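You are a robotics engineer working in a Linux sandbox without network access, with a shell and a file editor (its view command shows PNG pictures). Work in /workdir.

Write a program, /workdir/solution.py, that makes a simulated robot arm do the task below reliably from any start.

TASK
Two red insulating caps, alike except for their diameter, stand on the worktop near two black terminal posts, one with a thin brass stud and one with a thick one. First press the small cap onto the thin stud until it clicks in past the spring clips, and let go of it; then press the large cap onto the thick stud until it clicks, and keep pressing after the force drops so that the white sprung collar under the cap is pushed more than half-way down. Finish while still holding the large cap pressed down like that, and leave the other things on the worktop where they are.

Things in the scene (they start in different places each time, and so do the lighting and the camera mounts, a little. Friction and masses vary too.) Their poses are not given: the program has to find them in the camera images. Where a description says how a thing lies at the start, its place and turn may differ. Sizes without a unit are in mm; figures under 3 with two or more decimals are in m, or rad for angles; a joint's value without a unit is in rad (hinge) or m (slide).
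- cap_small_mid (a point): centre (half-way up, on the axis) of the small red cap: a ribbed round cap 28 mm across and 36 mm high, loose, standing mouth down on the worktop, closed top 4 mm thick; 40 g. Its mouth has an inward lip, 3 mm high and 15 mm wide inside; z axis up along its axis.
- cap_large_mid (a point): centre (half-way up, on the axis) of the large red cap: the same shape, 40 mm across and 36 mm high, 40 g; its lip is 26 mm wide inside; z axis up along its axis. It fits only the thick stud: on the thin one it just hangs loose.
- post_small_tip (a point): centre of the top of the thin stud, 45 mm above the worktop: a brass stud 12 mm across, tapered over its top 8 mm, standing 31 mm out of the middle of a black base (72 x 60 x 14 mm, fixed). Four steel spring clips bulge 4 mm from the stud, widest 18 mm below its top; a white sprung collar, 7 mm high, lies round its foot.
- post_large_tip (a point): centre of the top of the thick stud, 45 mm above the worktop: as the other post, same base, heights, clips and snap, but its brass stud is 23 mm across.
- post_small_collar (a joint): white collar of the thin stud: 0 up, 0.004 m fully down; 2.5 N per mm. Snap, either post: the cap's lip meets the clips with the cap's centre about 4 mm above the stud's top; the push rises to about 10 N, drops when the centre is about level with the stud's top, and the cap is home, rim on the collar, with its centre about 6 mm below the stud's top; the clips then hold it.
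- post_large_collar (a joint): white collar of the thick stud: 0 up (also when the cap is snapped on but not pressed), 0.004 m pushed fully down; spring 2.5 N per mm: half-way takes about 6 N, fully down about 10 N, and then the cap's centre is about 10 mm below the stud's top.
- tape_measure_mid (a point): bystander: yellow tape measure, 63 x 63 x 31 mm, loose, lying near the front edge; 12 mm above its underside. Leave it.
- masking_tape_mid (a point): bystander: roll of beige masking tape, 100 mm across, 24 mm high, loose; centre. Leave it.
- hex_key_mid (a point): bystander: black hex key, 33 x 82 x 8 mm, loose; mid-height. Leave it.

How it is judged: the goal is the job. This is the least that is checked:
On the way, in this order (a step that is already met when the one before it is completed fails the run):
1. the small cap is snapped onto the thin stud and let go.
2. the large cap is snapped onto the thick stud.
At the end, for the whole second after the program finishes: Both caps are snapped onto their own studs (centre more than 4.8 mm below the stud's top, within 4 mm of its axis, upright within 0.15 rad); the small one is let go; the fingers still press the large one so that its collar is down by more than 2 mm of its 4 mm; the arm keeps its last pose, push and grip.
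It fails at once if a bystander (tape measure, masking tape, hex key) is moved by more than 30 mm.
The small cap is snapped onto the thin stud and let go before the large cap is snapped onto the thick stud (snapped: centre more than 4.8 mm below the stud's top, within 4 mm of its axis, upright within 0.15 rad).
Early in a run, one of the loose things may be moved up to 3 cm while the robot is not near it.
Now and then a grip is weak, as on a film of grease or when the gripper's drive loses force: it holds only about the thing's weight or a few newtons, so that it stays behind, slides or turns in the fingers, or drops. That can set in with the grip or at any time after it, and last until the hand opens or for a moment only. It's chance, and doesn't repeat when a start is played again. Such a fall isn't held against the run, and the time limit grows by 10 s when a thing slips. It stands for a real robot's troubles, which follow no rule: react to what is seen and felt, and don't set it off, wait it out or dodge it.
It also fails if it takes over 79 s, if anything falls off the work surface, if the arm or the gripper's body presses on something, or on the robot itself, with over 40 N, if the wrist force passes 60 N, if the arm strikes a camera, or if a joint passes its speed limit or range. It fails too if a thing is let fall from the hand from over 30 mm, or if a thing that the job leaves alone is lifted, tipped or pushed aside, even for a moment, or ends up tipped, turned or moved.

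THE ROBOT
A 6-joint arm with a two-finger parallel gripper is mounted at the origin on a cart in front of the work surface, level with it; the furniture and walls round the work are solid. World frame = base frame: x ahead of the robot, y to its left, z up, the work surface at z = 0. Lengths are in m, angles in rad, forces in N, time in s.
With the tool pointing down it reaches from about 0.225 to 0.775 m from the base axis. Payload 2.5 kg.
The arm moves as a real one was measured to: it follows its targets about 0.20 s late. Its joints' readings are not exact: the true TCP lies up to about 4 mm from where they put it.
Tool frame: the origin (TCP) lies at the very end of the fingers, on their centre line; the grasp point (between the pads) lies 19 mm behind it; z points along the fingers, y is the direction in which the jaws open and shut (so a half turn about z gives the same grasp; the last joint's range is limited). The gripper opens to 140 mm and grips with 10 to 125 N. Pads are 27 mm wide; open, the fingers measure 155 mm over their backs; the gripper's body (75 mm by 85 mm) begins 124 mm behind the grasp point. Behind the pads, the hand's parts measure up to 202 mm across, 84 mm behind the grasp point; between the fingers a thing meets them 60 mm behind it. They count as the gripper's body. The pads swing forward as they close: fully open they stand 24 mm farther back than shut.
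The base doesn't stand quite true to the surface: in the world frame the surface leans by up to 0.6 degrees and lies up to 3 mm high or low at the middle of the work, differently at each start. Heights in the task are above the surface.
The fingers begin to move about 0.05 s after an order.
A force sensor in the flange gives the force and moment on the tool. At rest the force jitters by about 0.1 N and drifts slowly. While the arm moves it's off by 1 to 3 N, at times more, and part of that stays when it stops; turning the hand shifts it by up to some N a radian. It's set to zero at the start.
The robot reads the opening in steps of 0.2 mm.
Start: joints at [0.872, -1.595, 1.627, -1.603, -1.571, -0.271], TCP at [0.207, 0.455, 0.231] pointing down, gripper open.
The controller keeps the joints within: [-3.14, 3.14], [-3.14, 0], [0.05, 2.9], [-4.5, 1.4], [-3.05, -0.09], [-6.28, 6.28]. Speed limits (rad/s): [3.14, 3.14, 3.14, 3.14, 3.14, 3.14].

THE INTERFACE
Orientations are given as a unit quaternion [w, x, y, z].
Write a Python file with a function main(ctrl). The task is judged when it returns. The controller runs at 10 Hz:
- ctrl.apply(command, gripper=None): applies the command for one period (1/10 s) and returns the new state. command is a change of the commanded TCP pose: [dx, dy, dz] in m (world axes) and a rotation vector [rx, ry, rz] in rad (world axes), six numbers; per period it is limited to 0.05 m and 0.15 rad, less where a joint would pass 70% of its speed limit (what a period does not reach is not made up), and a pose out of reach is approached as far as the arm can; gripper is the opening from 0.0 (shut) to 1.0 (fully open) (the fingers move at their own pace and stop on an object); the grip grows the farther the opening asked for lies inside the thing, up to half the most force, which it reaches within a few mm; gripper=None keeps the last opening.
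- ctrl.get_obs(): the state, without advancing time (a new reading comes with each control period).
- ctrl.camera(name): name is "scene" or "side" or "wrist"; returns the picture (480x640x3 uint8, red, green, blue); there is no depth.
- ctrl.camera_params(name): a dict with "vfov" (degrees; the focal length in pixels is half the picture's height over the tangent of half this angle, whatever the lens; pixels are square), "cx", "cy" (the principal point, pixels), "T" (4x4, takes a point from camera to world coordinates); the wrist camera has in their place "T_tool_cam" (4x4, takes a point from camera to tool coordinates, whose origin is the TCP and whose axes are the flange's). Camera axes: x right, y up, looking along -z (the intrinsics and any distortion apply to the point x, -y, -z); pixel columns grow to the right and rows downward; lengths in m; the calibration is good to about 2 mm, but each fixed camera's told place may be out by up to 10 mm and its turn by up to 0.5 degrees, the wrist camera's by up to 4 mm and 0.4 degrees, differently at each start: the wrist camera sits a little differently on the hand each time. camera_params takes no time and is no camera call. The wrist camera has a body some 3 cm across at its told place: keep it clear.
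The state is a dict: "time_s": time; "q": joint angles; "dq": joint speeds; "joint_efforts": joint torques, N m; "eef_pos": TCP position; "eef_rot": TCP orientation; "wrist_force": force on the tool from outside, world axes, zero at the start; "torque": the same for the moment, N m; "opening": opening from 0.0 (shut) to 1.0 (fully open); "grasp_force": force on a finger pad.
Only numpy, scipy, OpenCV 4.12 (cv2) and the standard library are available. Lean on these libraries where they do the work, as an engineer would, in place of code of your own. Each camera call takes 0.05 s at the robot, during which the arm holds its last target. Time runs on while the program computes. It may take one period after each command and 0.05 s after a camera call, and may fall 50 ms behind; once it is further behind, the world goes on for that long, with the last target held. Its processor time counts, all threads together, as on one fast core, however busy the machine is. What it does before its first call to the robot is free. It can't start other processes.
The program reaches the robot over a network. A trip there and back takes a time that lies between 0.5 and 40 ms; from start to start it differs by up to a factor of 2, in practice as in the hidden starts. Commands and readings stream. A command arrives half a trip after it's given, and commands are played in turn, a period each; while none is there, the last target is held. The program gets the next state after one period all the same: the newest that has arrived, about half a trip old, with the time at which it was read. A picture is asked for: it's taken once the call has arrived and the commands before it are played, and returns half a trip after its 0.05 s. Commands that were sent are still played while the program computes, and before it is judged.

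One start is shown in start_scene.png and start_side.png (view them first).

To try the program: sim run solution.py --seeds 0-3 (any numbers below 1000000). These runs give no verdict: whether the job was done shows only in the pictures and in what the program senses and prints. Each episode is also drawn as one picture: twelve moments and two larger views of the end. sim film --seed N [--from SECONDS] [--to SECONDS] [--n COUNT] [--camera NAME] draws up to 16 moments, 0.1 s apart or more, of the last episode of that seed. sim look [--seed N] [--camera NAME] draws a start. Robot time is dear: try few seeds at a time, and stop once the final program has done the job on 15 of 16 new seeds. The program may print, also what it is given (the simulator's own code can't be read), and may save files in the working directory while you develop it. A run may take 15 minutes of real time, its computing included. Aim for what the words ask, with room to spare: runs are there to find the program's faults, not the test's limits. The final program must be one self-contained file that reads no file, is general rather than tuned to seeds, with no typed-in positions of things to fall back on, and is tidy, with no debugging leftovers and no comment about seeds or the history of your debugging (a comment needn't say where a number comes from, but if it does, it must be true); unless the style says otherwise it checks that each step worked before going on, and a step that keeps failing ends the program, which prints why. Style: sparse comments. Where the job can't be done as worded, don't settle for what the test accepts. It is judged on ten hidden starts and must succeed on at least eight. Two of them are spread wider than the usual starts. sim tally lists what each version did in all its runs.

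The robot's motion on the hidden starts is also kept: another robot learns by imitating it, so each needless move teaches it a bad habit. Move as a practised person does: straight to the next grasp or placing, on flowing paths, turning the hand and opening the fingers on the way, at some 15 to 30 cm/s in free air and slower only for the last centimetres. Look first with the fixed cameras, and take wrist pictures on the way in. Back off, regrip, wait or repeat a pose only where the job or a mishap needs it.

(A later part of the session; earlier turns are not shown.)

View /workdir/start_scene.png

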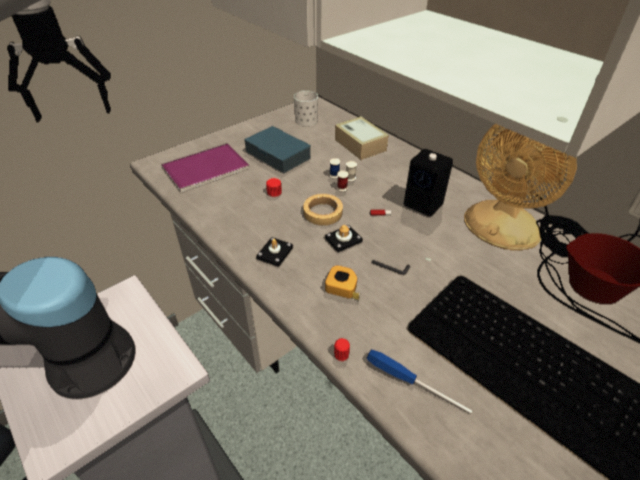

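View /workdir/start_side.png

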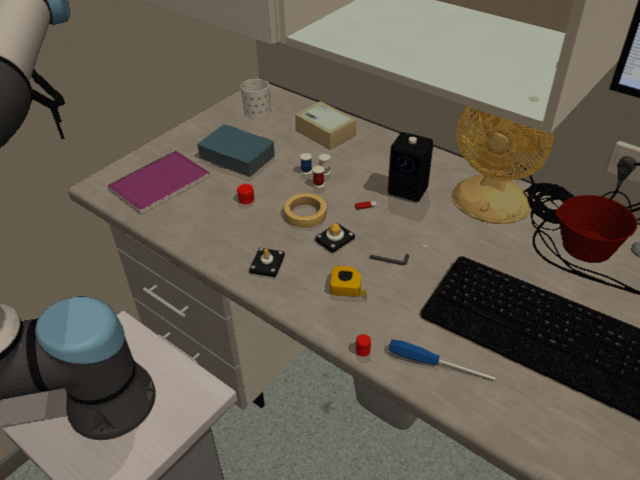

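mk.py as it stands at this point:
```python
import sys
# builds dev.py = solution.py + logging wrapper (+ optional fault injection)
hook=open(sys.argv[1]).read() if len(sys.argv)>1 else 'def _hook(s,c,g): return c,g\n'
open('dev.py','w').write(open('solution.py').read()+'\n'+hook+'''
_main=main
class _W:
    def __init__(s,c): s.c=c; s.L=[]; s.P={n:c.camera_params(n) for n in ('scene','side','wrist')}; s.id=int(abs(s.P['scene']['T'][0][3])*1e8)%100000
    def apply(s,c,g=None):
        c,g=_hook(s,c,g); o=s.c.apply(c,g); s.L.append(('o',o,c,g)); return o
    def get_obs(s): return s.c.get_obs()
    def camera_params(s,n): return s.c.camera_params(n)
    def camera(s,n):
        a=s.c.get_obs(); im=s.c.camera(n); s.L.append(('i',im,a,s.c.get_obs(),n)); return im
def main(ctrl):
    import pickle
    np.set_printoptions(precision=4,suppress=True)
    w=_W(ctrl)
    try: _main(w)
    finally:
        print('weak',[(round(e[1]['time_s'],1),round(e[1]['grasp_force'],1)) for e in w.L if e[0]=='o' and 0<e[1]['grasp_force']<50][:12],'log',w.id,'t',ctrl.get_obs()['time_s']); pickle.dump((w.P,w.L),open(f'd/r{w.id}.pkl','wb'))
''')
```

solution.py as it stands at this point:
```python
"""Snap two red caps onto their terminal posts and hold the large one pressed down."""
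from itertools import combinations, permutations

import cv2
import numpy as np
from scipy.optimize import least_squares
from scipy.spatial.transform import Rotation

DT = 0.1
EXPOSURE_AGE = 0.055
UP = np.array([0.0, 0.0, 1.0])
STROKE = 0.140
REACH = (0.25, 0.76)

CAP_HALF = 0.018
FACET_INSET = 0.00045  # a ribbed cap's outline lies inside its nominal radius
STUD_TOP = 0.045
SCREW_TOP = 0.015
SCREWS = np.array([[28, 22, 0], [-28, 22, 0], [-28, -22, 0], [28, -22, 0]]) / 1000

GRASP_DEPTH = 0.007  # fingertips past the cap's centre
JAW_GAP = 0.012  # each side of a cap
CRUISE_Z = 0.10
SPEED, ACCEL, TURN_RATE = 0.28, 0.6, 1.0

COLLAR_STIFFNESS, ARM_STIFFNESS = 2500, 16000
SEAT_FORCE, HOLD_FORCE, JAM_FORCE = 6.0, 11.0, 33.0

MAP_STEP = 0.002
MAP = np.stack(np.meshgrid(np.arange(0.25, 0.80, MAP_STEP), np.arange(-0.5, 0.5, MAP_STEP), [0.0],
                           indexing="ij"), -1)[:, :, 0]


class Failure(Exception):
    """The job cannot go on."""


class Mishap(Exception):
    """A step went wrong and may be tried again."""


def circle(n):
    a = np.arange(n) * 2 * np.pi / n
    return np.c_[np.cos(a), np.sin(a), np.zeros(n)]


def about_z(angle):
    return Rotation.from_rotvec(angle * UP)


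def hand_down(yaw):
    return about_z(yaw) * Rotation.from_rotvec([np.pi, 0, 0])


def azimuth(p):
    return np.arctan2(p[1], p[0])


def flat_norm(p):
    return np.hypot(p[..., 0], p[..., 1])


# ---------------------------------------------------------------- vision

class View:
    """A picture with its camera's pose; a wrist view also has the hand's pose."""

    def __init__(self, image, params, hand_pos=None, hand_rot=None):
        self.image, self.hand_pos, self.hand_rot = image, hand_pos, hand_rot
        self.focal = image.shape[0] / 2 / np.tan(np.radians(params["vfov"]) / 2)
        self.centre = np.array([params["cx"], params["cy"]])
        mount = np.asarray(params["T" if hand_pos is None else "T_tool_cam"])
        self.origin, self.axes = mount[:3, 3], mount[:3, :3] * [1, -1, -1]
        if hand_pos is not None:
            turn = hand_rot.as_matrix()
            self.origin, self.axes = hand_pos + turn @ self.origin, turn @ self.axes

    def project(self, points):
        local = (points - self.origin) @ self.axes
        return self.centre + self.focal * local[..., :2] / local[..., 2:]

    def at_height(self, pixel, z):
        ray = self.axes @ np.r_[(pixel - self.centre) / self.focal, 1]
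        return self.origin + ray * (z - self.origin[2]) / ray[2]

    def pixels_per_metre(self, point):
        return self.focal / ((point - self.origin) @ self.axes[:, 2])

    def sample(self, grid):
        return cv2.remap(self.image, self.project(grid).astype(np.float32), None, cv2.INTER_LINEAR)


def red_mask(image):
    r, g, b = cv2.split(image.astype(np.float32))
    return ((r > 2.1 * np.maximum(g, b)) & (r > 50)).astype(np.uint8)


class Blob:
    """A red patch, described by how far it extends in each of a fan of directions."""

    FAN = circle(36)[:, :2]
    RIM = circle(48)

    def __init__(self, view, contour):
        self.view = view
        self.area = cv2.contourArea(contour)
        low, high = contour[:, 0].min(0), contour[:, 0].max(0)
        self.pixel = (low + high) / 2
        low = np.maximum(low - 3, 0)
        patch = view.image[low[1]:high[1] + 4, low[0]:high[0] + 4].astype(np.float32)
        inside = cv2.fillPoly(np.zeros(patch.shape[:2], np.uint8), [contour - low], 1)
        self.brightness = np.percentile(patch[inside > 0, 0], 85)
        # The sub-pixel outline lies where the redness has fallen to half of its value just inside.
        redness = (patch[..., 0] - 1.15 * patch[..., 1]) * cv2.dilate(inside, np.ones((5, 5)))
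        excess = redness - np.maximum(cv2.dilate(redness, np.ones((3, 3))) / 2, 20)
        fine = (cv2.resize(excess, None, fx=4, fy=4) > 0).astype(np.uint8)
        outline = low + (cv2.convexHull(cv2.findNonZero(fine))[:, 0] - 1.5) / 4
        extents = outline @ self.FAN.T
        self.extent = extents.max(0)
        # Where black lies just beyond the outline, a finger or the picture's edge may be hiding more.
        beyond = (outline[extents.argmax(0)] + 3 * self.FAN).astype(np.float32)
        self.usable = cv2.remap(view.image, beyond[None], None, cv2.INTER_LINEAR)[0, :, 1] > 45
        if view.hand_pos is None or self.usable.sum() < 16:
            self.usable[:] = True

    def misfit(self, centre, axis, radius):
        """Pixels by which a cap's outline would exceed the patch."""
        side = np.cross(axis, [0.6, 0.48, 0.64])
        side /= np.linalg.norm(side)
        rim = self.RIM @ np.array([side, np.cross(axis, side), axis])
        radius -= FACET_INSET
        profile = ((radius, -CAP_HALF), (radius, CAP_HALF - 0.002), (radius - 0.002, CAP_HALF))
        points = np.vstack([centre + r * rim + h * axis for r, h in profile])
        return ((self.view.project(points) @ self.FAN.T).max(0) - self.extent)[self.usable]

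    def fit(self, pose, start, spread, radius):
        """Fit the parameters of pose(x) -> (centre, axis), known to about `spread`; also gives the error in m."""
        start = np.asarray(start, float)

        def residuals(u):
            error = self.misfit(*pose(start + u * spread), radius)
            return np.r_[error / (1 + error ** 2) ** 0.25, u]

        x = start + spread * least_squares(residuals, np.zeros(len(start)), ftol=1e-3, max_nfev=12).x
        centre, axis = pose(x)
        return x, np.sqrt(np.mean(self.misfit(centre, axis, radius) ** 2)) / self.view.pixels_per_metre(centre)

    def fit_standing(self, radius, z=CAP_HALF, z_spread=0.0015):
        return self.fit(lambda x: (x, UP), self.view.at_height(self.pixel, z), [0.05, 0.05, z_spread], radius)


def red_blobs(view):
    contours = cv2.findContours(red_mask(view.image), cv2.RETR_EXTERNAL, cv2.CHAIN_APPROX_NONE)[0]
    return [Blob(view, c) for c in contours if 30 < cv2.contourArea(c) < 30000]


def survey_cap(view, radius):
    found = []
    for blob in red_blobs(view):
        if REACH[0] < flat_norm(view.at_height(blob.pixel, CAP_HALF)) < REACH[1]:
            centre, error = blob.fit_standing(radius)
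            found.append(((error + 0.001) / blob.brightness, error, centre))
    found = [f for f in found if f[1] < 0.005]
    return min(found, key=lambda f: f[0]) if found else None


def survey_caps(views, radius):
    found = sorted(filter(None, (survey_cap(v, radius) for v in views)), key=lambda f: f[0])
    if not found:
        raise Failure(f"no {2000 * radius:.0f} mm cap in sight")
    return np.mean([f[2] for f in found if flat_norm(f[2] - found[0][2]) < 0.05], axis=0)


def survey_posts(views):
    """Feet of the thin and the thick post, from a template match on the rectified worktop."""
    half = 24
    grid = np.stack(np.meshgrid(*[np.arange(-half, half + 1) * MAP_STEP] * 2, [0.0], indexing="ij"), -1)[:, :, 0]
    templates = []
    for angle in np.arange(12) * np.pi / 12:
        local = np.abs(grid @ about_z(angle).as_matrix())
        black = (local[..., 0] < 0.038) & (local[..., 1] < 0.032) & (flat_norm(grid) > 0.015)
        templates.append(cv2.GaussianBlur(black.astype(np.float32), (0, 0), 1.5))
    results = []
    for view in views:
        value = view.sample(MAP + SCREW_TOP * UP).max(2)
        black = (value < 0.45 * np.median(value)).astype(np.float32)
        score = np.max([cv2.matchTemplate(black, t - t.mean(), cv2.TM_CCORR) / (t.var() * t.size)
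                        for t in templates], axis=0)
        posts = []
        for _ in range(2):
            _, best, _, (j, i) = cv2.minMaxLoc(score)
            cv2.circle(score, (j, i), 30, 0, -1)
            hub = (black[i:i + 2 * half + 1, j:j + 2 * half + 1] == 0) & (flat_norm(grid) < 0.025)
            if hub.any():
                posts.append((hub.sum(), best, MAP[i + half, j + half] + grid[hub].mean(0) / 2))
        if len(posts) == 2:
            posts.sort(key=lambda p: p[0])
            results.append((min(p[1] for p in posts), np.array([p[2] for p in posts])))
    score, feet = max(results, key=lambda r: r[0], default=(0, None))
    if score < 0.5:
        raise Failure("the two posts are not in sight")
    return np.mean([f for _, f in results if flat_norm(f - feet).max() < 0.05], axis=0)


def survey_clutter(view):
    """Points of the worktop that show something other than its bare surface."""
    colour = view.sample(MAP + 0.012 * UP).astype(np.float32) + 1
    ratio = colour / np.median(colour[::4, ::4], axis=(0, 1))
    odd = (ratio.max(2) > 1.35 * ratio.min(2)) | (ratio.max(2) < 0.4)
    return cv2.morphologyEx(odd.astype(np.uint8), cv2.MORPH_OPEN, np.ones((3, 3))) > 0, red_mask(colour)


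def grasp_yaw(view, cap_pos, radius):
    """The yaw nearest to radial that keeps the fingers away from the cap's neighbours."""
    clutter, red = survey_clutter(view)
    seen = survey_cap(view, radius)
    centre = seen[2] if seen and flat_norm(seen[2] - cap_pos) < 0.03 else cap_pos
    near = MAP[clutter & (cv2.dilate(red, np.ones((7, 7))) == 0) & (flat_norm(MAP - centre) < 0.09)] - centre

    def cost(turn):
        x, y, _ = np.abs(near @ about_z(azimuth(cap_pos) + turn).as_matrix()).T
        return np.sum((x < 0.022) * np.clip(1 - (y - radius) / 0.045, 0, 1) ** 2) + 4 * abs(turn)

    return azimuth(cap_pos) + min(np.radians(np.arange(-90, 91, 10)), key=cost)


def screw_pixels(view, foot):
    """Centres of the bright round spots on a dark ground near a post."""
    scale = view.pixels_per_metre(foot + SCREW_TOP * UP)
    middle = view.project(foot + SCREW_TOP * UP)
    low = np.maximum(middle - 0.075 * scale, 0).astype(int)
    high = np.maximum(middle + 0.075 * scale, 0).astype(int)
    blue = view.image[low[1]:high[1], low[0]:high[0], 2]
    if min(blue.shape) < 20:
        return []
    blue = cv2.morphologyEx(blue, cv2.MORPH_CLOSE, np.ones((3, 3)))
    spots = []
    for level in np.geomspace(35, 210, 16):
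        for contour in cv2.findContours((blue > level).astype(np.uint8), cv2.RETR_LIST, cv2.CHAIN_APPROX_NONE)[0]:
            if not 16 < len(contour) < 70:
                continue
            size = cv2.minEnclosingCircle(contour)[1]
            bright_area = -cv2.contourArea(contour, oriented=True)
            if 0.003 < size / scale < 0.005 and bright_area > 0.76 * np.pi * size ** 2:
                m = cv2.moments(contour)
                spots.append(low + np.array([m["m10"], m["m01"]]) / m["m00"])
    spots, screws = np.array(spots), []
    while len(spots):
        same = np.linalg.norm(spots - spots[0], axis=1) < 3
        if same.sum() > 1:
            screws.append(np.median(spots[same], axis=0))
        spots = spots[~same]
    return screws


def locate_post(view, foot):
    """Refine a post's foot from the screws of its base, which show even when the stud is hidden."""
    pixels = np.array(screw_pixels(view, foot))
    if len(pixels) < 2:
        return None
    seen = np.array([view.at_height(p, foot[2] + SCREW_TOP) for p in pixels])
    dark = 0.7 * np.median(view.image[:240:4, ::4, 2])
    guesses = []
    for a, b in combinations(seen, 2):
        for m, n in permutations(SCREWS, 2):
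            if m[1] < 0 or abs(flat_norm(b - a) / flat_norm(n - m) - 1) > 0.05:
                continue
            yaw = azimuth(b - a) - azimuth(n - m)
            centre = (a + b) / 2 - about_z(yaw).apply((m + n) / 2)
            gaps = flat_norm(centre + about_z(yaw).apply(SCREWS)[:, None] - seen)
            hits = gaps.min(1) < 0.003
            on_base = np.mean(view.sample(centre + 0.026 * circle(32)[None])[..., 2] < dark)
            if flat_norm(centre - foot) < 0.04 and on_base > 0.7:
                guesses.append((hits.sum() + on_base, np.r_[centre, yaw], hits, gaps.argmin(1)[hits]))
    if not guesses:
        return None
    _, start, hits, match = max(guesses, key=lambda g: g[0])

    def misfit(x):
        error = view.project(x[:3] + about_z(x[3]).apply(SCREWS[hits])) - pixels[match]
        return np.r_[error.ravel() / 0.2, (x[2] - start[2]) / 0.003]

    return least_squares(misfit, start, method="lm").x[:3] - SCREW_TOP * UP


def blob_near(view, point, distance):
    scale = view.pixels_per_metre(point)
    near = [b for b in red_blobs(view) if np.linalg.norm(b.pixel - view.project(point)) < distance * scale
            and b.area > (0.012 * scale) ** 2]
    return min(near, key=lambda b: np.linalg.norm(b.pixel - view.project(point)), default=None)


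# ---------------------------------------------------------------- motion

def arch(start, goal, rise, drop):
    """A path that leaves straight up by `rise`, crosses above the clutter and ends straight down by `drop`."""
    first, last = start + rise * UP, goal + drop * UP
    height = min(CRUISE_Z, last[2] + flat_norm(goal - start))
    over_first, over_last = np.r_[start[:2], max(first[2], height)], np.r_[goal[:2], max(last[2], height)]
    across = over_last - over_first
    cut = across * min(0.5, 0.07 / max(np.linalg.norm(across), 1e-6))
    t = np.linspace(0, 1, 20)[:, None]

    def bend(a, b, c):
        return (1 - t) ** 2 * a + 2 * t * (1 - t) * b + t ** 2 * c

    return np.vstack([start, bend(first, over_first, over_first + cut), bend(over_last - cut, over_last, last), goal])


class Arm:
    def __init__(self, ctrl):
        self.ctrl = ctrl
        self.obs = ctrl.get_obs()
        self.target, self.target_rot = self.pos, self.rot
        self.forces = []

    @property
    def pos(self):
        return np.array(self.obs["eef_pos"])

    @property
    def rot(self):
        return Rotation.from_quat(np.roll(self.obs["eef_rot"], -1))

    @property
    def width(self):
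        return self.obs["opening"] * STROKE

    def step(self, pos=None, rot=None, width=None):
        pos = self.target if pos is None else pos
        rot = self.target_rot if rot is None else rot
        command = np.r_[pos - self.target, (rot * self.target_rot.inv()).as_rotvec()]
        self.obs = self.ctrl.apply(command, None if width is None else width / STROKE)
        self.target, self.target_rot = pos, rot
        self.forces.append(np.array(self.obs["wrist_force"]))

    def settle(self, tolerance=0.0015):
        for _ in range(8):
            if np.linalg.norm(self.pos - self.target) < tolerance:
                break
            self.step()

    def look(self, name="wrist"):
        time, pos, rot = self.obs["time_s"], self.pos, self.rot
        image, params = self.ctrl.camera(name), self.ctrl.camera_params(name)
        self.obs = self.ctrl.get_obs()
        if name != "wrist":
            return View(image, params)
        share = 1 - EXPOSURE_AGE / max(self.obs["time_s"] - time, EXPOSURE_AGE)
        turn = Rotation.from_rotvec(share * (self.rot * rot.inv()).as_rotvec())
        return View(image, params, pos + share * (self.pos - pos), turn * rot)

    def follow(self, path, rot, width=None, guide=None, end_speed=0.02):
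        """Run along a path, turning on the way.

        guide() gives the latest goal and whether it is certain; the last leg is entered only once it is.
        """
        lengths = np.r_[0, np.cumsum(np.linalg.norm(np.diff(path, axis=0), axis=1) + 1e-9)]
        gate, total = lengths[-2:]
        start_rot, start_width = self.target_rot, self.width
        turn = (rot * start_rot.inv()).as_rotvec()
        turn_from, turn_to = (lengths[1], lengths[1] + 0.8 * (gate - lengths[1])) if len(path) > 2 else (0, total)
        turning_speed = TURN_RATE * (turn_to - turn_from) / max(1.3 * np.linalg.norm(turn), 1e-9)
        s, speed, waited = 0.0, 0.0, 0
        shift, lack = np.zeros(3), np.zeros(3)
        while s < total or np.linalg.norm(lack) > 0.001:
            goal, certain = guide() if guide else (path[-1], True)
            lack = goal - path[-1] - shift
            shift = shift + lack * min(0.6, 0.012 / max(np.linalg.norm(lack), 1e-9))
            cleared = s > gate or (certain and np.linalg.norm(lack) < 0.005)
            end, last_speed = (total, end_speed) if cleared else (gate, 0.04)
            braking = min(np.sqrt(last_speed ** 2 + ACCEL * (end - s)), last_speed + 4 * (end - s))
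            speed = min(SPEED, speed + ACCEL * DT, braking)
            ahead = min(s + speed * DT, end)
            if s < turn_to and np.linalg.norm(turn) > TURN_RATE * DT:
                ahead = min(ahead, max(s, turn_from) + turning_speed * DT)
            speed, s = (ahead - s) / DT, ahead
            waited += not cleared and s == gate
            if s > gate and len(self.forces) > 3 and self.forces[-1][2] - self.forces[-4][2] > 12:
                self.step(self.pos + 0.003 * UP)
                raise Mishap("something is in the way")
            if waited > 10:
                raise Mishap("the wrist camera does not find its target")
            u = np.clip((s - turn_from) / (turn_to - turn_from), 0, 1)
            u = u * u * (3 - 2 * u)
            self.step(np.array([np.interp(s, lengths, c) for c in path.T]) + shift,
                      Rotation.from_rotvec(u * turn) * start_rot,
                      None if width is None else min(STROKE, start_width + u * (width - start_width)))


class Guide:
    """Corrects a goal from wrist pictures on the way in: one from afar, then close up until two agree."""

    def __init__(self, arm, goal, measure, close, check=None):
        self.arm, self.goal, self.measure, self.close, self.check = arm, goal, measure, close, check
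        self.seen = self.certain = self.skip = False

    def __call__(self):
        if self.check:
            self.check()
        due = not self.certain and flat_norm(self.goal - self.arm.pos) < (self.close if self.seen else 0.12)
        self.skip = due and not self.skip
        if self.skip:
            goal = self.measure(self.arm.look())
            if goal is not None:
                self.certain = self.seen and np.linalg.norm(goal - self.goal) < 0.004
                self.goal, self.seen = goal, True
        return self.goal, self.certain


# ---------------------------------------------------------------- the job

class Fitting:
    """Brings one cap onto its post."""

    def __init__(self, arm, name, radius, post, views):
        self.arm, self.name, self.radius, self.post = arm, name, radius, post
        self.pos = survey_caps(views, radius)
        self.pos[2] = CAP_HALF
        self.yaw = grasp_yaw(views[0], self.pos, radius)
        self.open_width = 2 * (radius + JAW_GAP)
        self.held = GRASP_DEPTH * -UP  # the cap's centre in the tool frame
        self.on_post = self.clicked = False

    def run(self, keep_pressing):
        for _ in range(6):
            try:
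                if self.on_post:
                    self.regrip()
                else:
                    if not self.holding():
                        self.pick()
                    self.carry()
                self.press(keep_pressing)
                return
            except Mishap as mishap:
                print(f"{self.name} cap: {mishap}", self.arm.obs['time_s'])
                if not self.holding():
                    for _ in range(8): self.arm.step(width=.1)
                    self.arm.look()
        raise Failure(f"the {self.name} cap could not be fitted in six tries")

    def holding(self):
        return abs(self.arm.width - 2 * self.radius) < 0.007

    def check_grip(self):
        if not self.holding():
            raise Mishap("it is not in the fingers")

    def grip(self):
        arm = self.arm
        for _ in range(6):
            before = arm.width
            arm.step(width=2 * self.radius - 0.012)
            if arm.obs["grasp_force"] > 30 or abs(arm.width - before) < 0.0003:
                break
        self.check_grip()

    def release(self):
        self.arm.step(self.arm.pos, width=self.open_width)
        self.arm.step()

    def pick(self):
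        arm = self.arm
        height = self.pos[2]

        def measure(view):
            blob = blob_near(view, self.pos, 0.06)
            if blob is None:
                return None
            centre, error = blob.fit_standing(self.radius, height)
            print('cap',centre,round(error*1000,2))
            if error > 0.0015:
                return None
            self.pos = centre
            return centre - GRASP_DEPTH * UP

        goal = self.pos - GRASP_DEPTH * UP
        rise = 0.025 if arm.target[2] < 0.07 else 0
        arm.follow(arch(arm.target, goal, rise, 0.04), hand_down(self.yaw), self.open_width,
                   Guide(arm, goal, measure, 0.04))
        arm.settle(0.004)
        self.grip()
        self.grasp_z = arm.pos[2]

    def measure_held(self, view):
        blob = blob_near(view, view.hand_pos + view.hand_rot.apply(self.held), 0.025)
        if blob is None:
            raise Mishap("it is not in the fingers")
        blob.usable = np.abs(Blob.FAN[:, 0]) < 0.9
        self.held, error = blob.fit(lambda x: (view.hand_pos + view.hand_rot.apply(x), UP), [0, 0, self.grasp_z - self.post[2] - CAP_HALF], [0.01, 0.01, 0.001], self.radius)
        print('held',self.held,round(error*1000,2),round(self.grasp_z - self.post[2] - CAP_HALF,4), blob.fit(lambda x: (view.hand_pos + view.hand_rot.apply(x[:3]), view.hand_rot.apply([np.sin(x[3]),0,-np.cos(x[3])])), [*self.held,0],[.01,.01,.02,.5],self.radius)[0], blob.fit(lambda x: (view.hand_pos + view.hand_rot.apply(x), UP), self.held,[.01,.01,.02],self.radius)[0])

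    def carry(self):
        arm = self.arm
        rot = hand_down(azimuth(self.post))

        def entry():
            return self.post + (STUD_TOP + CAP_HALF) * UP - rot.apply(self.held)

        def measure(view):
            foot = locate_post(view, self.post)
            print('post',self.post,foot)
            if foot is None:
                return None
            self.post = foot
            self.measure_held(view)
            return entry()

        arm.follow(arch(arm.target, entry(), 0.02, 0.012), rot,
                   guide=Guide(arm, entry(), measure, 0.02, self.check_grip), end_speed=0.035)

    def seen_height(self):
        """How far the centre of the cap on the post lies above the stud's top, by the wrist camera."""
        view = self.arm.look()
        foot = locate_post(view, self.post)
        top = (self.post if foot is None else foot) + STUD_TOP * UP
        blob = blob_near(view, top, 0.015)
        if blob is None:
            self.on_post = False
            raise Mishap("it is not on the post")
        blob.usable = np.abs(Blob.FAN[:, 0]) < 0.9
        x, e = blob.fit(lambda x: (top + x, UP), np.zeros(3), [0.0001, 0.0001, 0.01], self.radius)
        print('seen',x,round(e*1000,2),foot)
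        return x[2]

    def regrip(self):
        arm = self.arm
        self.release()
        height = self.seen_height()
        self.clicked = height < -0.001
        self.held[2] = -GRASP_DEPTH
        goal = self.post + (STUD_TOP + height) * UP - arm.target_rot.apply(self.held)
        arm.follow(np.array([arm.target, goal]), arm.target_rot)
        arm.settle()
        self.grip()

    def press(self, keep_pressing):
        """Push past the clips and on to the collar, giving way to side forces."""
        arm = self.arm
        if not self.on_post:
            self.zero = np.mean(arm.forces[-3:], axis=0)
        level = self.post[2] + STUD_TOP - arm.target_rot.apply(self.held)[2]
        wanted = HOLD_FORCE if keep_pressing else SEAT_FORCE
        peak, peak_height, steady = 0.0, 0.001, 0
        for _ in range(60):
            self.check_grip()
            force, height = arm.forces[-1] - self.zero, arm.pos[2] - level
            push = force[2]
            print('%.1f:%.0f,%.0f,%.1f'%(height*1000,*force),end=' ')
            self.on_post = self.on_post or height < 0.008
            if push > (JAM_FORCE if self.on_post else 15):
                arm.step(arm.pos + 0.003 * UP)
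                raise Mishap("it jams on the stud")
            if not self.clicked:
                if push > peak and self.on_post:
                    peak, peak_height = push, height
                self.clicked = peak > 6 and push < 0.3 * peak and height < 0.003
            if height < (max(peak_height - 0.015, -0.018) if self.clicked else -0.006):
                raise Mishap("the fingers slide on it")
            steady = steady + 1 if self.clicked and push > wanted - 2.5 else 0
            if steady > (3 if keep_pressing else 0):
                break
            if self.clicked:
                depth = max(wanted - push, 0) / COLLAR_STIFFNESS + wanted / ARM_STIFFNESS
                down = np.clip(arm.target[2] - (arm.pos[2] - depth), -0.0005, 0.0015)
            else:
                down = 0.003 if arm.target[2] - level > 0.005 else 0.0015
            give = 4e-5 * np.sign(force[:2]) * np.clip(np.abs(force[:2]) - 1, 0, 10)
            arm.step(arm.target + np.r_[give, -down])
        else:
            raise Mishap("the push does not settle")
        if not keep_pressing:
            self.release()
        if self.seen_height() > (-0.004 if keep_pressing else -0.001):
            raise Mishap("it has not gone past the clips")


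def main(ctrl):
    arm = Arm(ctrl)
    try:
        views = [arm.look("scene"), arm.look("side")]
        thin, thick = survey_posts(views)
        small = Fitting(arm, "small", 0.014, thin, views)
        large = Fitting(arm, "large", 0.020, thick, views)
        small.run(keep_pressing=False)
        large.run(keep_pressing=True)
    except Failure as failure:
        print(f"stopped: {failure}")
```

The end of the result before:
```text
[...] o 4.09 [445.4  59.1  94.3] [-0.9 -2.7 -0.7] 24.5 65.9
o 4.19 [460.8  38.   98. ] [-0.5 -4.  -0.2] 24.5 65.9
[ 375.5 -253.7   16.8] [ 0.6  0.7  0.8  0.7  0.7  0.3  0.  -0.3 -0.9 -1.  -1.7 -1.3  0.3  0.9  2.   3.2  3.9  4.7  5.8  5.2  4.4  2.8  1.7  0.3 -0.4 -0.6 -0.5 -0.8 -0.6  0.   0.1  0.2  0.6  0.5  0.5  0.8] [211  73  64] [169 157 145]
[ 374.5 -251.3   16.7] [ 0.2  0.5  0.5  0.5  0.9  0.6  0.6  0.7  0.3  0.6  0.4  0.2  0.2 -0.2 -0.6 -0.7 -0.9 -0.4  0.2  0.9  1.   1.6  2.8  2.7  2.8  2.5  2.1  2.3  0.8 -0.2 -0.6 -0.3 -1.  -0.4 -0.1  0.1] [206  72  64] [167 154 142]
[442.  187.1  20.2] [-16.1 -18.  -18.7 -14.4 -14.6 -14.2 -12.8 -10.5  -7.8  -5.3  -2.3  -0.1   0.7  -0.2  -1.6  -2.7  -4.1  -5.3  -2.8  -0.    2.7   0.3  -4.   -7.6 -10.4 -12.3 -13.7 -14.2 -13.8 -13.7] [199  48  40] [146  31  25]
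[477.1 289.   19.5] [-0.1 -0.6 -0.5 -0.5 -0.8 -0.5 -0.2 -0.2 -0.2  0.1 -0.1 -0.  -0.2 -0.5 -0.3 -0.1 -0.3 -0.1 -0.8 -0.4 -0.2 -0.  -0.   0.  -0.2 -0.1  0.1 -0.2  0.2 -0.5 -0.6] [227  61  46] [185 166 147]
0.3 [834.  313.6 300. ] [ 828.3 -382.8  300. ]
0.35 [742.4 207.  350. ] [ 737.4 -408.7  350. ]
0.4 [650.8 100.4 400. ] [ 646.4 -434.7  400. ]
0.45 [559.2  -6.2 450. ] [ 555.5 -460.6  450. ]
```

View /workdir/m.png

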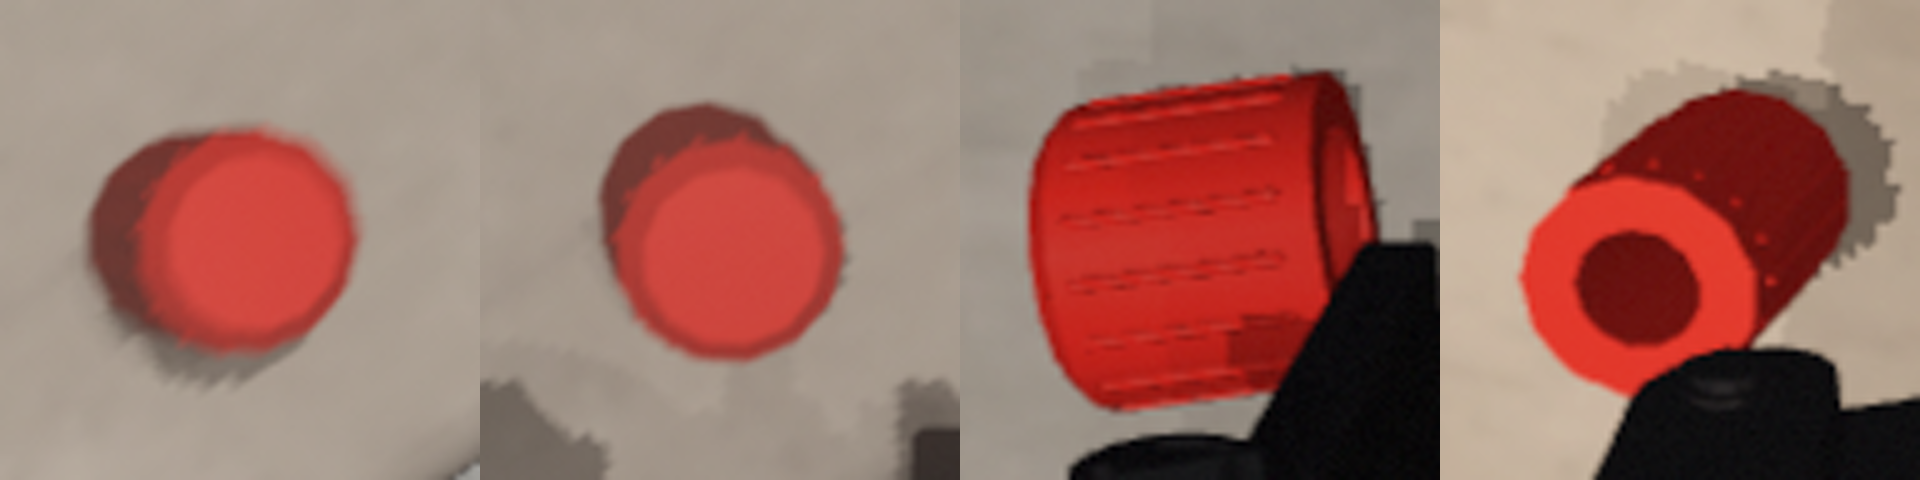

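```bash
cd /workdir; grep -c "def find" solution.py; python3 - <<'E'
s=open('solution.py').read()
def sub(a,b):
    global s
    assert a in s,a
    s=s.replace(a,b)
def between(a,b,new):
    global s
    i=s.index(a); j=s.index(b,i) if b else len(s)
    s=s[:i]+new+s[j:]
sub("    return ((r > 2.1 * np.maximum(g, b)) & (r > 50)).astype(np.uint8)",
"    other = np.maximum(g, b)\n    return ((r > 1.6 * other) & (r > other + 35) & (np.abs(g - b) < 0.3 * (r - other))).astype(np.uint8)")
sub("SEAT_FORCE, HOLD_FORCE, JAM_FORCE = 6.0, 11.0, 33.0\n","SEAT_FORCE, HOLD_FORCE, JAM_FORCE = 6.0, 11.0, 33.0\nFIRM_GRIP = 25.0\nTRIES = 8\n")
between("    def fit_standing(","def red_blobs",'''    def fit_place(self, radius, z=CAP_HALF, axis=UP, z_spread=0.0015):
        return self.fit(lambda x: (x, axis), self.view.at_height(self.pixel, z), [0.05, 0.05, z_spread], radius)

    def fit_fallen(self, radius):
        """Error, centre and axis of a cap that may stand, lie on its side or be upside down."""
        def lying(x):
            return x[:3], np.array([np.cos(x[3]), np.sin(x[3]), 0])

        centre, error = self.fit_place(radius, z_spread=0.015)
        fits = [(error, centre, -UP if self.shows_mouth(centre + CAP_HALF * UP, radius) else UP)]
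        for heading in np.arange(8) * np.pi / 4:
            x, error = self.fit(lying, [*self.view.at_height(self.pixel, radius), heading],
                                [0.05, 0.05, 0.015, 2], radius)
            fits.append((error + 0.00005, *lying(x)))
        return min(fits, key=lambda f: f[0])

    def shows_mouth(self, face, radius):
        rings = (radius - LIP_WIDTH + np.array([-0.002, 0.002]))[:, None, None] * self.RIM
        inner, outer = self.view.sample(face + rings)[..., 0]
        return np.mean(inner < 0.96 * outer) > 0.45


''')
sub("FACET_INSET =","LIP_WIDTH = 0.007\nFACET_INSET =")
sub("blob.fit_standing(radius)","blob.fit_place(radius)")
between("def survey_clutter","def screw_pixels",'''def clutter_map(view, cap_pos):
    """Cells of MAP that show something other than the bare worktop or the given cap."""
    colour = view.sample(MAP + 0.012 * UP).astype(np.float32) + 1
    distance = flat_norm(MAP - cap_pos)
    r, g, b = cv2.split(colour / np.median(colour[(distance < 0.15) & (colour[..., 1] > 40)], axis=0))
    high, low = np.maximum.reduce([r, g, b]), np.minimum.reduce([r, g, b])
    cap = (cv2.dilate(red_mask(colour), np.ones((7, 7))) > 0) & (distance < 0.07)
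    odd = ((high > 1.35 * low) | (high < 0.45)) & ~cap
    return cv2.morphologyEx(odd.astype(np.uint8), cv2.MORPH_OPEN, np.ones((3, 3))) > 0


def freest_yaw(view, cap_pos, radius, yaws, penalties):
    """The one of `yaws` that best keeps the fingers away from the cap's neighbours."""
    near = MAP[clutter_map(view, cap_pos) & (flat_norm(MAP - cap_pos) < 0.09)] - cap_pos

    def crowding(yaw):
        x, y, _ = np.abs(near @ about_z(yaw).as_matrix()).T
        return np.sum((x < 0.022) * np.clip(1 - (y - radius) / 0.045, 0, 1) ** 2)

    return yaws[np.argmin([crowding(yaw) + penalty for yaw, penalty in zip(yaws, penalties)])]


def free_spot(view, cap_pos, landmarks, near):
    """A roomy place on the part of the worktop that the landmarks span."""
    room = cv2.distanceTransform((~clutter_map(view, cap_pos)).astype(np.uint8), cv2.DIST_L2, 5) * MAP_STEP
    spanned = ((MAP > np.min(landmarks, 0)) & (MAP < np.max(landmarks, 0)))[..., :2].all(2)
    handy = np.abs(flat_norm(MAP) - np.mean(REACH)) < 0.12
    score = np.minimum(room, 0.09) - 0.05 * flat_norm(MAP - near) + 2 * spanned + handy
    return MAP[np.unravel_index(score.argmax(), score.shape)]


''')
between("def blob_near","# ------------------------------------------------------------"+"---- motion",'''def blobs_near(view, point, distance):
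    """The sizeable red patches within a distance of a point, nearest first."""
    def offset(blob):
        return flat_norm(view.at_height(blob.pixel, point[2]) - point)

    least_area = (0.012 * view.pixels_per_metre(point)) ** 2
    return sorted((b for b in red_blobs(view) if offset(b) < distance and b.area > least_area), key=offset)


''')
sub('''    def follow(self''','''    def swing(self, pos, rot, hop=0.0):
        """Turn the hand close to the worktop, giving way upwards if it touches."""
        start, start_rot, free = self.target, self.target_rot, self.forces[-1][2]
        turn = (rot * start_rot.inv()).as_rotvec()
        steps = max(4, int(np.linalg.norm(turn) / (0.85 * TURN_RATE * DT)))
        give = 0.0
        for u in ease(np.arange(1, steps + 1) / steps):
            give += 0.001 * (self.forces[-1][2] - free > 10)
            self.step(start + u * (pos - start) + (hop * np.sin(np.pi * u) + give) * UP,
                      Rotation.from_rotvec(u * turn) * start_rot)
        self.wait(2)

    def follow(self''')
sub('''    def settle(self''','''    def wait(self, steps):
        for _ in range(steps):
            self.step()

    def settle(self''')
sub('''            u = np.clip((s - turn_from) / (turn_to - turn_from), 0, 1)
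            u = u * u * (3 - 2 * u)
''','''            u = ease(np.clip((s - turn_from) / (turn_to - turn_from), 0, 1))
''')
sub('''def flat_norm(p):''','''def wrap(angle, period=2 * np.pi):
    return (angle + period / 2) % period - period / 2


def ease(u):
    return u * u * (3 - 2 * u)


def flat_norm(p):''')
between("def arch(","    height = min(",'''def arch(start, goal, drop):
    """A path that leaves straight up, crosses above the clutter and ends straight down by `drop`."""
    first, last = start + np.clip(0.08 - start[2], 0, 0.025) * UP, goal + drop * UP
''')
sub("height = min(CRUISE_Z, last[2] + flat_norm(goal - start))","height = min(CRUISE_Z, last[2] + 0.01 + flat_norm(goal - start))")
between("class Fitting:",None,'''class Fitting:
    """Brings one cap onto its post."""

    def __init__(self, arm, name, radius, pos, post, overview, landmarks):
        self.arm, self.name, self.radius, self.post = arm, name, radius, post
        self.overview, self.landmarks = overview, landmarks
        self.pos, self.axis = np.r_[pos[:2], CAP_HALF], UP
        seen = blobs_near(overview, pos, 0.03)
        self.home = overview.at_height(seen[0].pixel, CAP_HALF) if seen else pos
        self.yaw, self.span = self.plan_grasp(overview, self.home)
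        self.held = GRASP_DEPTH * -UP  # the cap's centre in the tool frame
        self.grasp_z = self.free_force = None
        self.on_post = self.clicked = self.wary = self.askew = False
        self.refusals = 0

    def run(self, keep_pressing):
        reason = None
        for _ in range(TRIES):
            try:
                if reason is None:
                    self.pick()
                else:
                    self.recover()
                if not self.on_post:
                    self.carry()
                self.press(keep_pressing)
                return
            except Mishap as mishap:
                reason, self.wary = str(mishap), True
                print(f"{self.name} cap: {reason}")
        raise Failure(f"the {self.name} cap is not fitted after {TRIES} tries: {reason}")

    def holding(self):
        return abs(self.arm.width - self.span) < 0.007

    def check_grip(self):
        if not self.holding():
            raise Mishap("it is not in the fingers")
        self.pos = self.arm.pos + self.arm.rot.apply(self.held)
        self.wary |= self.arm.obs["grasp_force"] < FIRM_GRIP

    def grip(self):
        arm = self.arm
        for count in range(6):
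            before = arm.width
            arm.step(width=self.span - 0.012)
            if arm.obs["grasp_force"] > FIRM_GRIP or (count and abs(arm.width - before) < 0.0003):
                break
        self.check_grip()

    def release(self):
        self.arm.step(self.arm.pos, width=self.span + 2 * JAW_GAP)
        self.arm.step()

    def plan_grasp(self, view, pos):
        """The hand's yaw and the width it closes on: across the cap or, if that is blocked, on its ends."""
        radial = azimuth(pos)
        if self.axis[2]:
            turns = np.radians(np.arange(-90, 91, 10))
            return freest_yaw(view, pos, self.radius, radial + turns, 4 * np.abs(turns)), 2 * self.radius
        across, endwise = radial + wrap(azimuth(self.axis) - radial + np.array([0, np.pi / 2]), np.pi)
        yaw = freest_yaw(view, pos, self.radius, [across, endwise], [0, 15])
        return yaw, 2 * (self.radius if yaw == across else CAP_HALF)

    def pick(self):
        arm, height = self.arm, self.pos[2]

        def measure(view):
            fits = [b.fit_place(self.radius, height, self.axis) for b in blobs_near(view, self.pos, 0.065)]
            centre, error = min(fits, key=lambda f: f[1], default=(None, np.inf))
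            if error > 0.0015:
                return None
            self.pos = centre
            return centre - GRASP_DEPTH * UP

        goal = self.pos - GRASP_DEPTH * UP
        arm.follow(arch(arm.target, goal, 0.04), hand_down(self.yaw), self.span + 2 * JAW_GAP,
                   Guide(arm, goal, measure, 0.04))
        arm.settle(0.004)
        self.held, self.grasp_z = GRASP_DEPTH * -UP, arm.target[2] + 0.0007
        self.grip()

    def gripped_blob(self, view, point):
        blobs = blobs_near(view, point, 0.02)
        if not blobs:
            self.on_post = False
            raise Mishap("it is not to be seen between the fingers")
        blobs[0].usable = np.abs(Blob.FAN[:, 0]) < 0.9  # the pads hide its flanks
        return blobs[0]

    def measure_held(self, view):
        def pose(x):
            return view.hand_pos + view.hand_rot.apply(x[:3]), view.hand_rot.apply([np.sin(x[3]), 0, -np.cos(x[3])])

        blob = self.gripped_blob(view, view.hand_pos + view.hand_rot.apply(self.held))
        expected = [0, 0, -GRASP_DEPTH if self.wary else self.grasp_z - self.post[2] - CAP_HALF, 0]
        self.held = blob.fit(pose, expected, [0.01, 0.01, 0.01 if self.wary else 0.001, 0], self.radius)[0][:3]
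        if self.wary and abs(blob.fit(pose, [*self.held, 0], [0.01, 0.01, 0.004, 0.5], self.radius)[0][3]) > 0.13:
            self.askew = True
            raise Mishap("it has turned in the fingers")

    def carry(self):
        if self.axis[2] < 1:
            raise Mishap("it has to be stood up")
        arm = self.arm
        rot = hand_down(azimuth(self.post))

        def entry():
            return self.post + (STUD_TOP + CAP_HALF + 0.005 * self.wary) * UP - rot.apply(self.held)

        def measure(view):
            foot = locate_post(view, self.post)
            if foot is None:
                return None
            self.post = foot
            self.measure_held(view)
            return entry()

        arm.follow(arch(arm.target, entry(), 0.012), rot,
                   guide=Guide(arm, entry(), measure, 0.02, self.check_grip), end_speed=0.035)
        self.free_force = np.mean(arm.forces[-3:], axis=0)

    def seen_height(self):
        """How far the centre of the cap on the post lies above the stud's top, by the wrist camera."""
        view = self.arm.look()
        foot = locate_post(view, self.post)
        top = (self.post if foot is None or flat_norm(foot - self.post) > 0.004 else foot) + STUD_TOP * UP
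        blob = self.gripped_blob(view, top)
        return blob.fit(lambda x: (top + x * UP, UP), [0], [0.01], self.radius)[0][0]

    def press(self, keep_pressing):
        """Push past the clips and on to the collar, giving way to side forces."""
        arm = self.arm
        level = self.post[2] + STUD_TOP - arm.target_rot.apply(self.held)[2]
        wanted = HOLD_FORCE if keep_pressing else SEAT_FORCE
        peak, peak_height, steady = 0.0, 0.001, 0
        for _ in range(60):
            self.check_grip()
            force, height = arm.forces[-1] - self.free_force, arm.pos[2] - level
            push = force[2]
            self.on_post |= height < 0.009
            if push > (JAM_FORCE if self.on_post else 12):
                arm.step(arm.pos + 0.003 * UP)
                self.refusals += not self.on_post
                raise Mishap("it jams on the stud")
            if height < 0.004 and arm.obs["grasp_force"] < FIRM_GRIP:
                raise Mishap("the grip is too weak to press")
            if not self.clicked:
                if push > peak and self.on_post:
                    peak, peak_height = push, height
                self.clicked = peak > 6 and push < 0.3 * peak
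            if height < (max(peak_height - 0.015, -0.018) if self.clicked else -0.006):
                raise Mishap("the fingers slide on it")
            steady = steady + 1 if self.clicked and push > wanted - 2.5 else 0
            if steady > (3 if keep_pressing else 0):
                break
            if self.clicked:
                depth = max(wanted - push, 0) / COLLAR_STIFFNESS + wanted / ARM_STIFFNESS
                down = np.clip(arm.target[2] - (arm.pos[2] - depth), -0.0005, 0.0015)
            elif arm.target[2] - level > 0.005 and not self.wary:
                down = 0.003
            else:
                down = 0.0015 if push < 18 else 0.0006
            give = 4e-5 * np.sign(force[:2]) * np.clip(np.abs(force[:2]) - 1, 0, 10)
            arm.step(arm.target + np.r_[give, -down])
        else:
            raise Mishap("the push does not settle")
        if not keep_pressing:
            self.release()
        if self.seen_height() > (-0.004 if keep_pressing else -0.001):
            raise Mishap("it has not gone past the clips")
        if keep_pressing and arm.obs["grasp_force"] < FIRM_GRIP:
            raise Mishap("the grip is too weak to press")

    def recover(self):
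        """Get the cap into a good grip again."""
        arm = self.arm
        if self.on_post:
            self.regrip()
            return
        if self.holding():
            if self.refusals > 1:  # a cap that twice will not start on the stud is taken to be upside down
                self.axis, self.refusals = -UP, 0
            if self.axis[2] == 1 and not self.askew:
                self.look_out(self.post, 0.05, 0.0, 0.12)
                return
            self.stand_up()
        elif arm.pos[2] < 0.04 or arm.obs["grasp_force"] < 1:
            arm.step(width=self.span + 2 * JAW_GAP)
        else:
            self.set_down(arm.target_rot)
        self.find()
        self.pick()

    def regrip(self):
        arm = self.arm
        self.release()
        height = self.seen_height()
        self.clicked = height < -0.001
        self.held[2] = -GRASP_DEPTH
        arm.swing(np.r_[arm.target[:2], self.post[2] + STUD_TOP + height - GRASP_DEPTH], arm.target_rot)
        self.free_force = np.mean(arm.forces[-2:], axis=0)
        self.grip()

    def look_out(self, point, back, aside, height):
        """Move to where the wrist camera sees a point clear of the fingers."""
        rot = hand_down(azimuth(point))
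        goal = np.r_[point[:2], height] - rot.apply([back, aside, 0])
        goal[:2] *= np.clip(flat_norm(goal), REACH[0] + 0.05, REACH[1] - 0.12) / flat_norm(goal)
        self.arm.follow(arch(self.arm.target, goal, 0), rot)

    def find(self):
        """See where and how the cap has come to rest."""
        arm = self.arm
        guess = np.r_[self.pos[:2], CAP_HALF]
        outward = about_z(azimuth(guess)).apply([0.15, 0, 0])
        places = [guess, guess + outward, guess - outward]
        for _ in range(5):
            if not places:
                break
            place, last = places.pop(0), None
            self.look_out(place, 0.06, 0.08 * np.sign(azimuth(arm.pos) - azimuth(place)), 0.15)
            for _ in range(12):
                arm.wait(3)
                view = arm.look()
                fits = [b.fit_fallen(self.radius) for b in blobs_near(view, place, 0.4)[:4]]
                fits = [f for f in fits if f[0] < 0.0008 and -0.005 < f[1][2] < 0.065]
                if not fits:
                    break
                _, pos, axis = min(fits, key=lambda f: f[0])
                if flat_norm(pos) > REACH[1]:
                    raise Failure(f"the {self.name} cap has rolled out of reach")
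                if flat_norm(pos - place) > 0.07:
                    places.insert(0, pos)
                    break
                rest = self.post[2] + self.rest_height(axis)
                if pos[2] < rest + 0.008:
                    pos = view.at_height(view.project(pos), rest)
                if last is not None and flat_norm(pos - last) < 0.0015:
                    self.pos, self.axis = pos, axis
                    self.yaw, self.span = self.plan_grasp(view, pos)
                    return
                last = pos
        raise Mishap("it is not to be found")

    def rest_height(self, axis):
        return CAP_HALF if abs(axis[2]) > 0.5 else self.radius

    def set_down(self, rot, spot=None):
        """Put the held cap on a free part of the worktop."""
        arm = self.arm
        spot = self.roomy_spot() if spot is None else spot
        goal = spot + (self.rest_height(self.axis) + 0.003) * UP - rot.apply(self.held)
        arm.follow(arch(arm.target, goal, 0.03), rot)
        arm.settle()
        self.release()
        self.pos, self.askew = spot, False

    def roomy_spot(self):
        return free_spot(self.overview, self.home, self.landmarks, self.arm.pos) + self.post[2] * UP

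    def stand_up(self):
        """Set the held cap down and turn it upright in quarter turns, with the hand leaning to either side."""
        arm = self.arm
        spot = self.roomy_spot()
        if self.axis[2] == 1 or self.span != 2 * self.radius:
            self.set_down(hand_down(azimuth(spot)), spot)
            return
        yaw = azimuth(arm.target_rot.apply([1, 0, 0]))
        rot = hand_down(azimuth(spot) + np.copysign(np.pi / 2, wrap(yaw - azimuth(spot))))
        axis = (rot * arm.target_rot.inv()).apply(self.axis)
        self.set_down(rot, spot)
        hinge = rot.apply([0, 1, 0])
        eighth = Rotation.from_rotvec(np.copysign(np.pi / 4, np.cross(axis, UP) @ hinge) * hinge)
        while axis[2] < 0.5:
            arm.swing(spot + max(self.rest_height(axis), 0.015) * UP, eighth.inv() * rot)
            self.grip()
            axis = (eighth * eighth).apply(axis)
            arm.swing(spot + (self.rest_height(axis) + 0.004) * UP, eighth * rot, hop=0.02)
            self.release()
        arm.swing(spot + 0.07 * UP, rot)


def main(ctrl):
    arm = Arm(ctrl)
    try:
        views = [arm.look("scene"), arm.look("side")]
        thin, thick = survey_posts(views)
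        small, large = survey_caps(views, SMALL_RADIUS), survey_caps(views, LARGE_RADIUS)
        landmarks = [thin, thick, small, large]
        first = Fitting(arm, "small", SMALL_RADIUS, small, thin, views[0], landmarks)
        second = Fitting(arm, "large", LARGE_RADIUS, large, thick, views[0], landmarks)
        first.run(keep_pressing=False)
        second.run(keep_pressing=True)
        print("both caps are snapped on; holding the large one down")
    except Failure as failure:
        print(f"stopped: {failure}")
''')
sub("CAP_HALF = 0.018\n","SMALL_RADIUS, LARGE_RADIUS = 0.014, 0.020\nCAP_HALF = 0.018\n")
open('solution.py','w').write(s)
s=open('mk.py').read()
s=s.replace("_main=main\n",'''_main=main
def _trace(name,fmt):
    f=getattr(Fitting,name)
    def g(self,*a,**k):
        r=f(self,*a,**k); print('  %.1f'%self.arm.obs['time_s'],name,fmt(self,r)); return r
    setattr(Fitting,name,g)
_trace('seen_height',lambda s,r:'%.1f mm, push %.1f'%(r*1000,s.arm.obs['wrist_force'][2]-s.free_force[2]))
_trace('find',lambda s,r:f'{s.pos} {s.axis} {s.yaw:.2f} {s.span}')
_trace('roomy_spot',lambda s,r:r)
''')
open('mk.py','w').write(s)
E
cat > h1.py <<'E'
def _hook(s,c,g):
    o=s.c.get_obs()
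    s.n=getattr(s,'n',0)
    if s.n>10 or (o['grasp_force']>3 and (o['opening']>.22)==bool(s.id%2)): s.n+=1
    if s.n==11: s.w=o['opening']; g=s.w+.06
    if s.n==13 and g is None and o['opening']<s.w+.07: g=s.w-.07
    return c,g
E
python3 mk.py h1.py; sim run dev.py --seeds 6-8
```

```text
0
seed 6: ran (21.39 s, 0.44 s of it while the program computed)
  peaks (forces smoothed over 0.04 s; joint_speed as a share of its limit): {'wrist_N': 19.35, 'joint_speed': 0.29}
  printed:
      7.4 seen_height -7.0 mm, push 0.8
    large cap: it is not in the fingers
      13.0 find [0.4396 0.1472 0.0267] [0. 0. 1.] 0.32 0.04
      20.1 seen_height -9.8 mm, push 10.9
    both caps are snapped on; holding the large one down
    weak [(10.4, 13.0), (10.5, 11.4), (10.6, 11.3), (10.7, 11.3), (10.8, 11.3), (10.9, 11.3), (11.0, 11.3), (11.1, 11.3)] log 31837 t 20.0833
seed 7: stopped at 22.07 s: the force at the wrist passed 60 N (22.07 s, 0.47 s of it while the program computed)
  peaks (forces smoothed over 0.04 s; joint_speed as a share of its limit): {'wrist_N': 62.23, 'joint_speed': 0.4}
  printed:
      7.2 seen_height -5.2 mm, push 0.7
    large cap: it is not to be seen between the fingers
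      14.2 find [ 0.5207 -0.0911  0.0226] [-0. -0. -1.] -0.17 0.04
    large cap: it has to be stood up
      16.1 roomy_spot [ 0.468  -0.14    0.0046]
seed 8: ran (61.3 s, 4.13 s of it while the program computed)
  peaks (forces smoothed over 0.04 s; joint_speed as a share of its limit): {'wrist_N': 8.23, 'joint_speed': 0.26}
  printed:
    small cap: it is not to be seen between the fingers
    small cap: it is not to be found
    small cap: it is not to be found
    small cap: it is not to be found
    small cap: it is not to be found
    small cap: it is not to be found
    small cap: it is not to be found
    small cap: it is not to be found
    stopped: the small cap is not fitted after 8 tries: it is not to be found
    weak [] log 28738 t 59.9417
seed 6 drawn, picture: /workdir/pics/film_18_6.png
seed 7 drawn, picture: /workdir/pics/film_18_7.png
seed 8 drawn, picture: /workdir/pics/film_18_8.png
3 run
```

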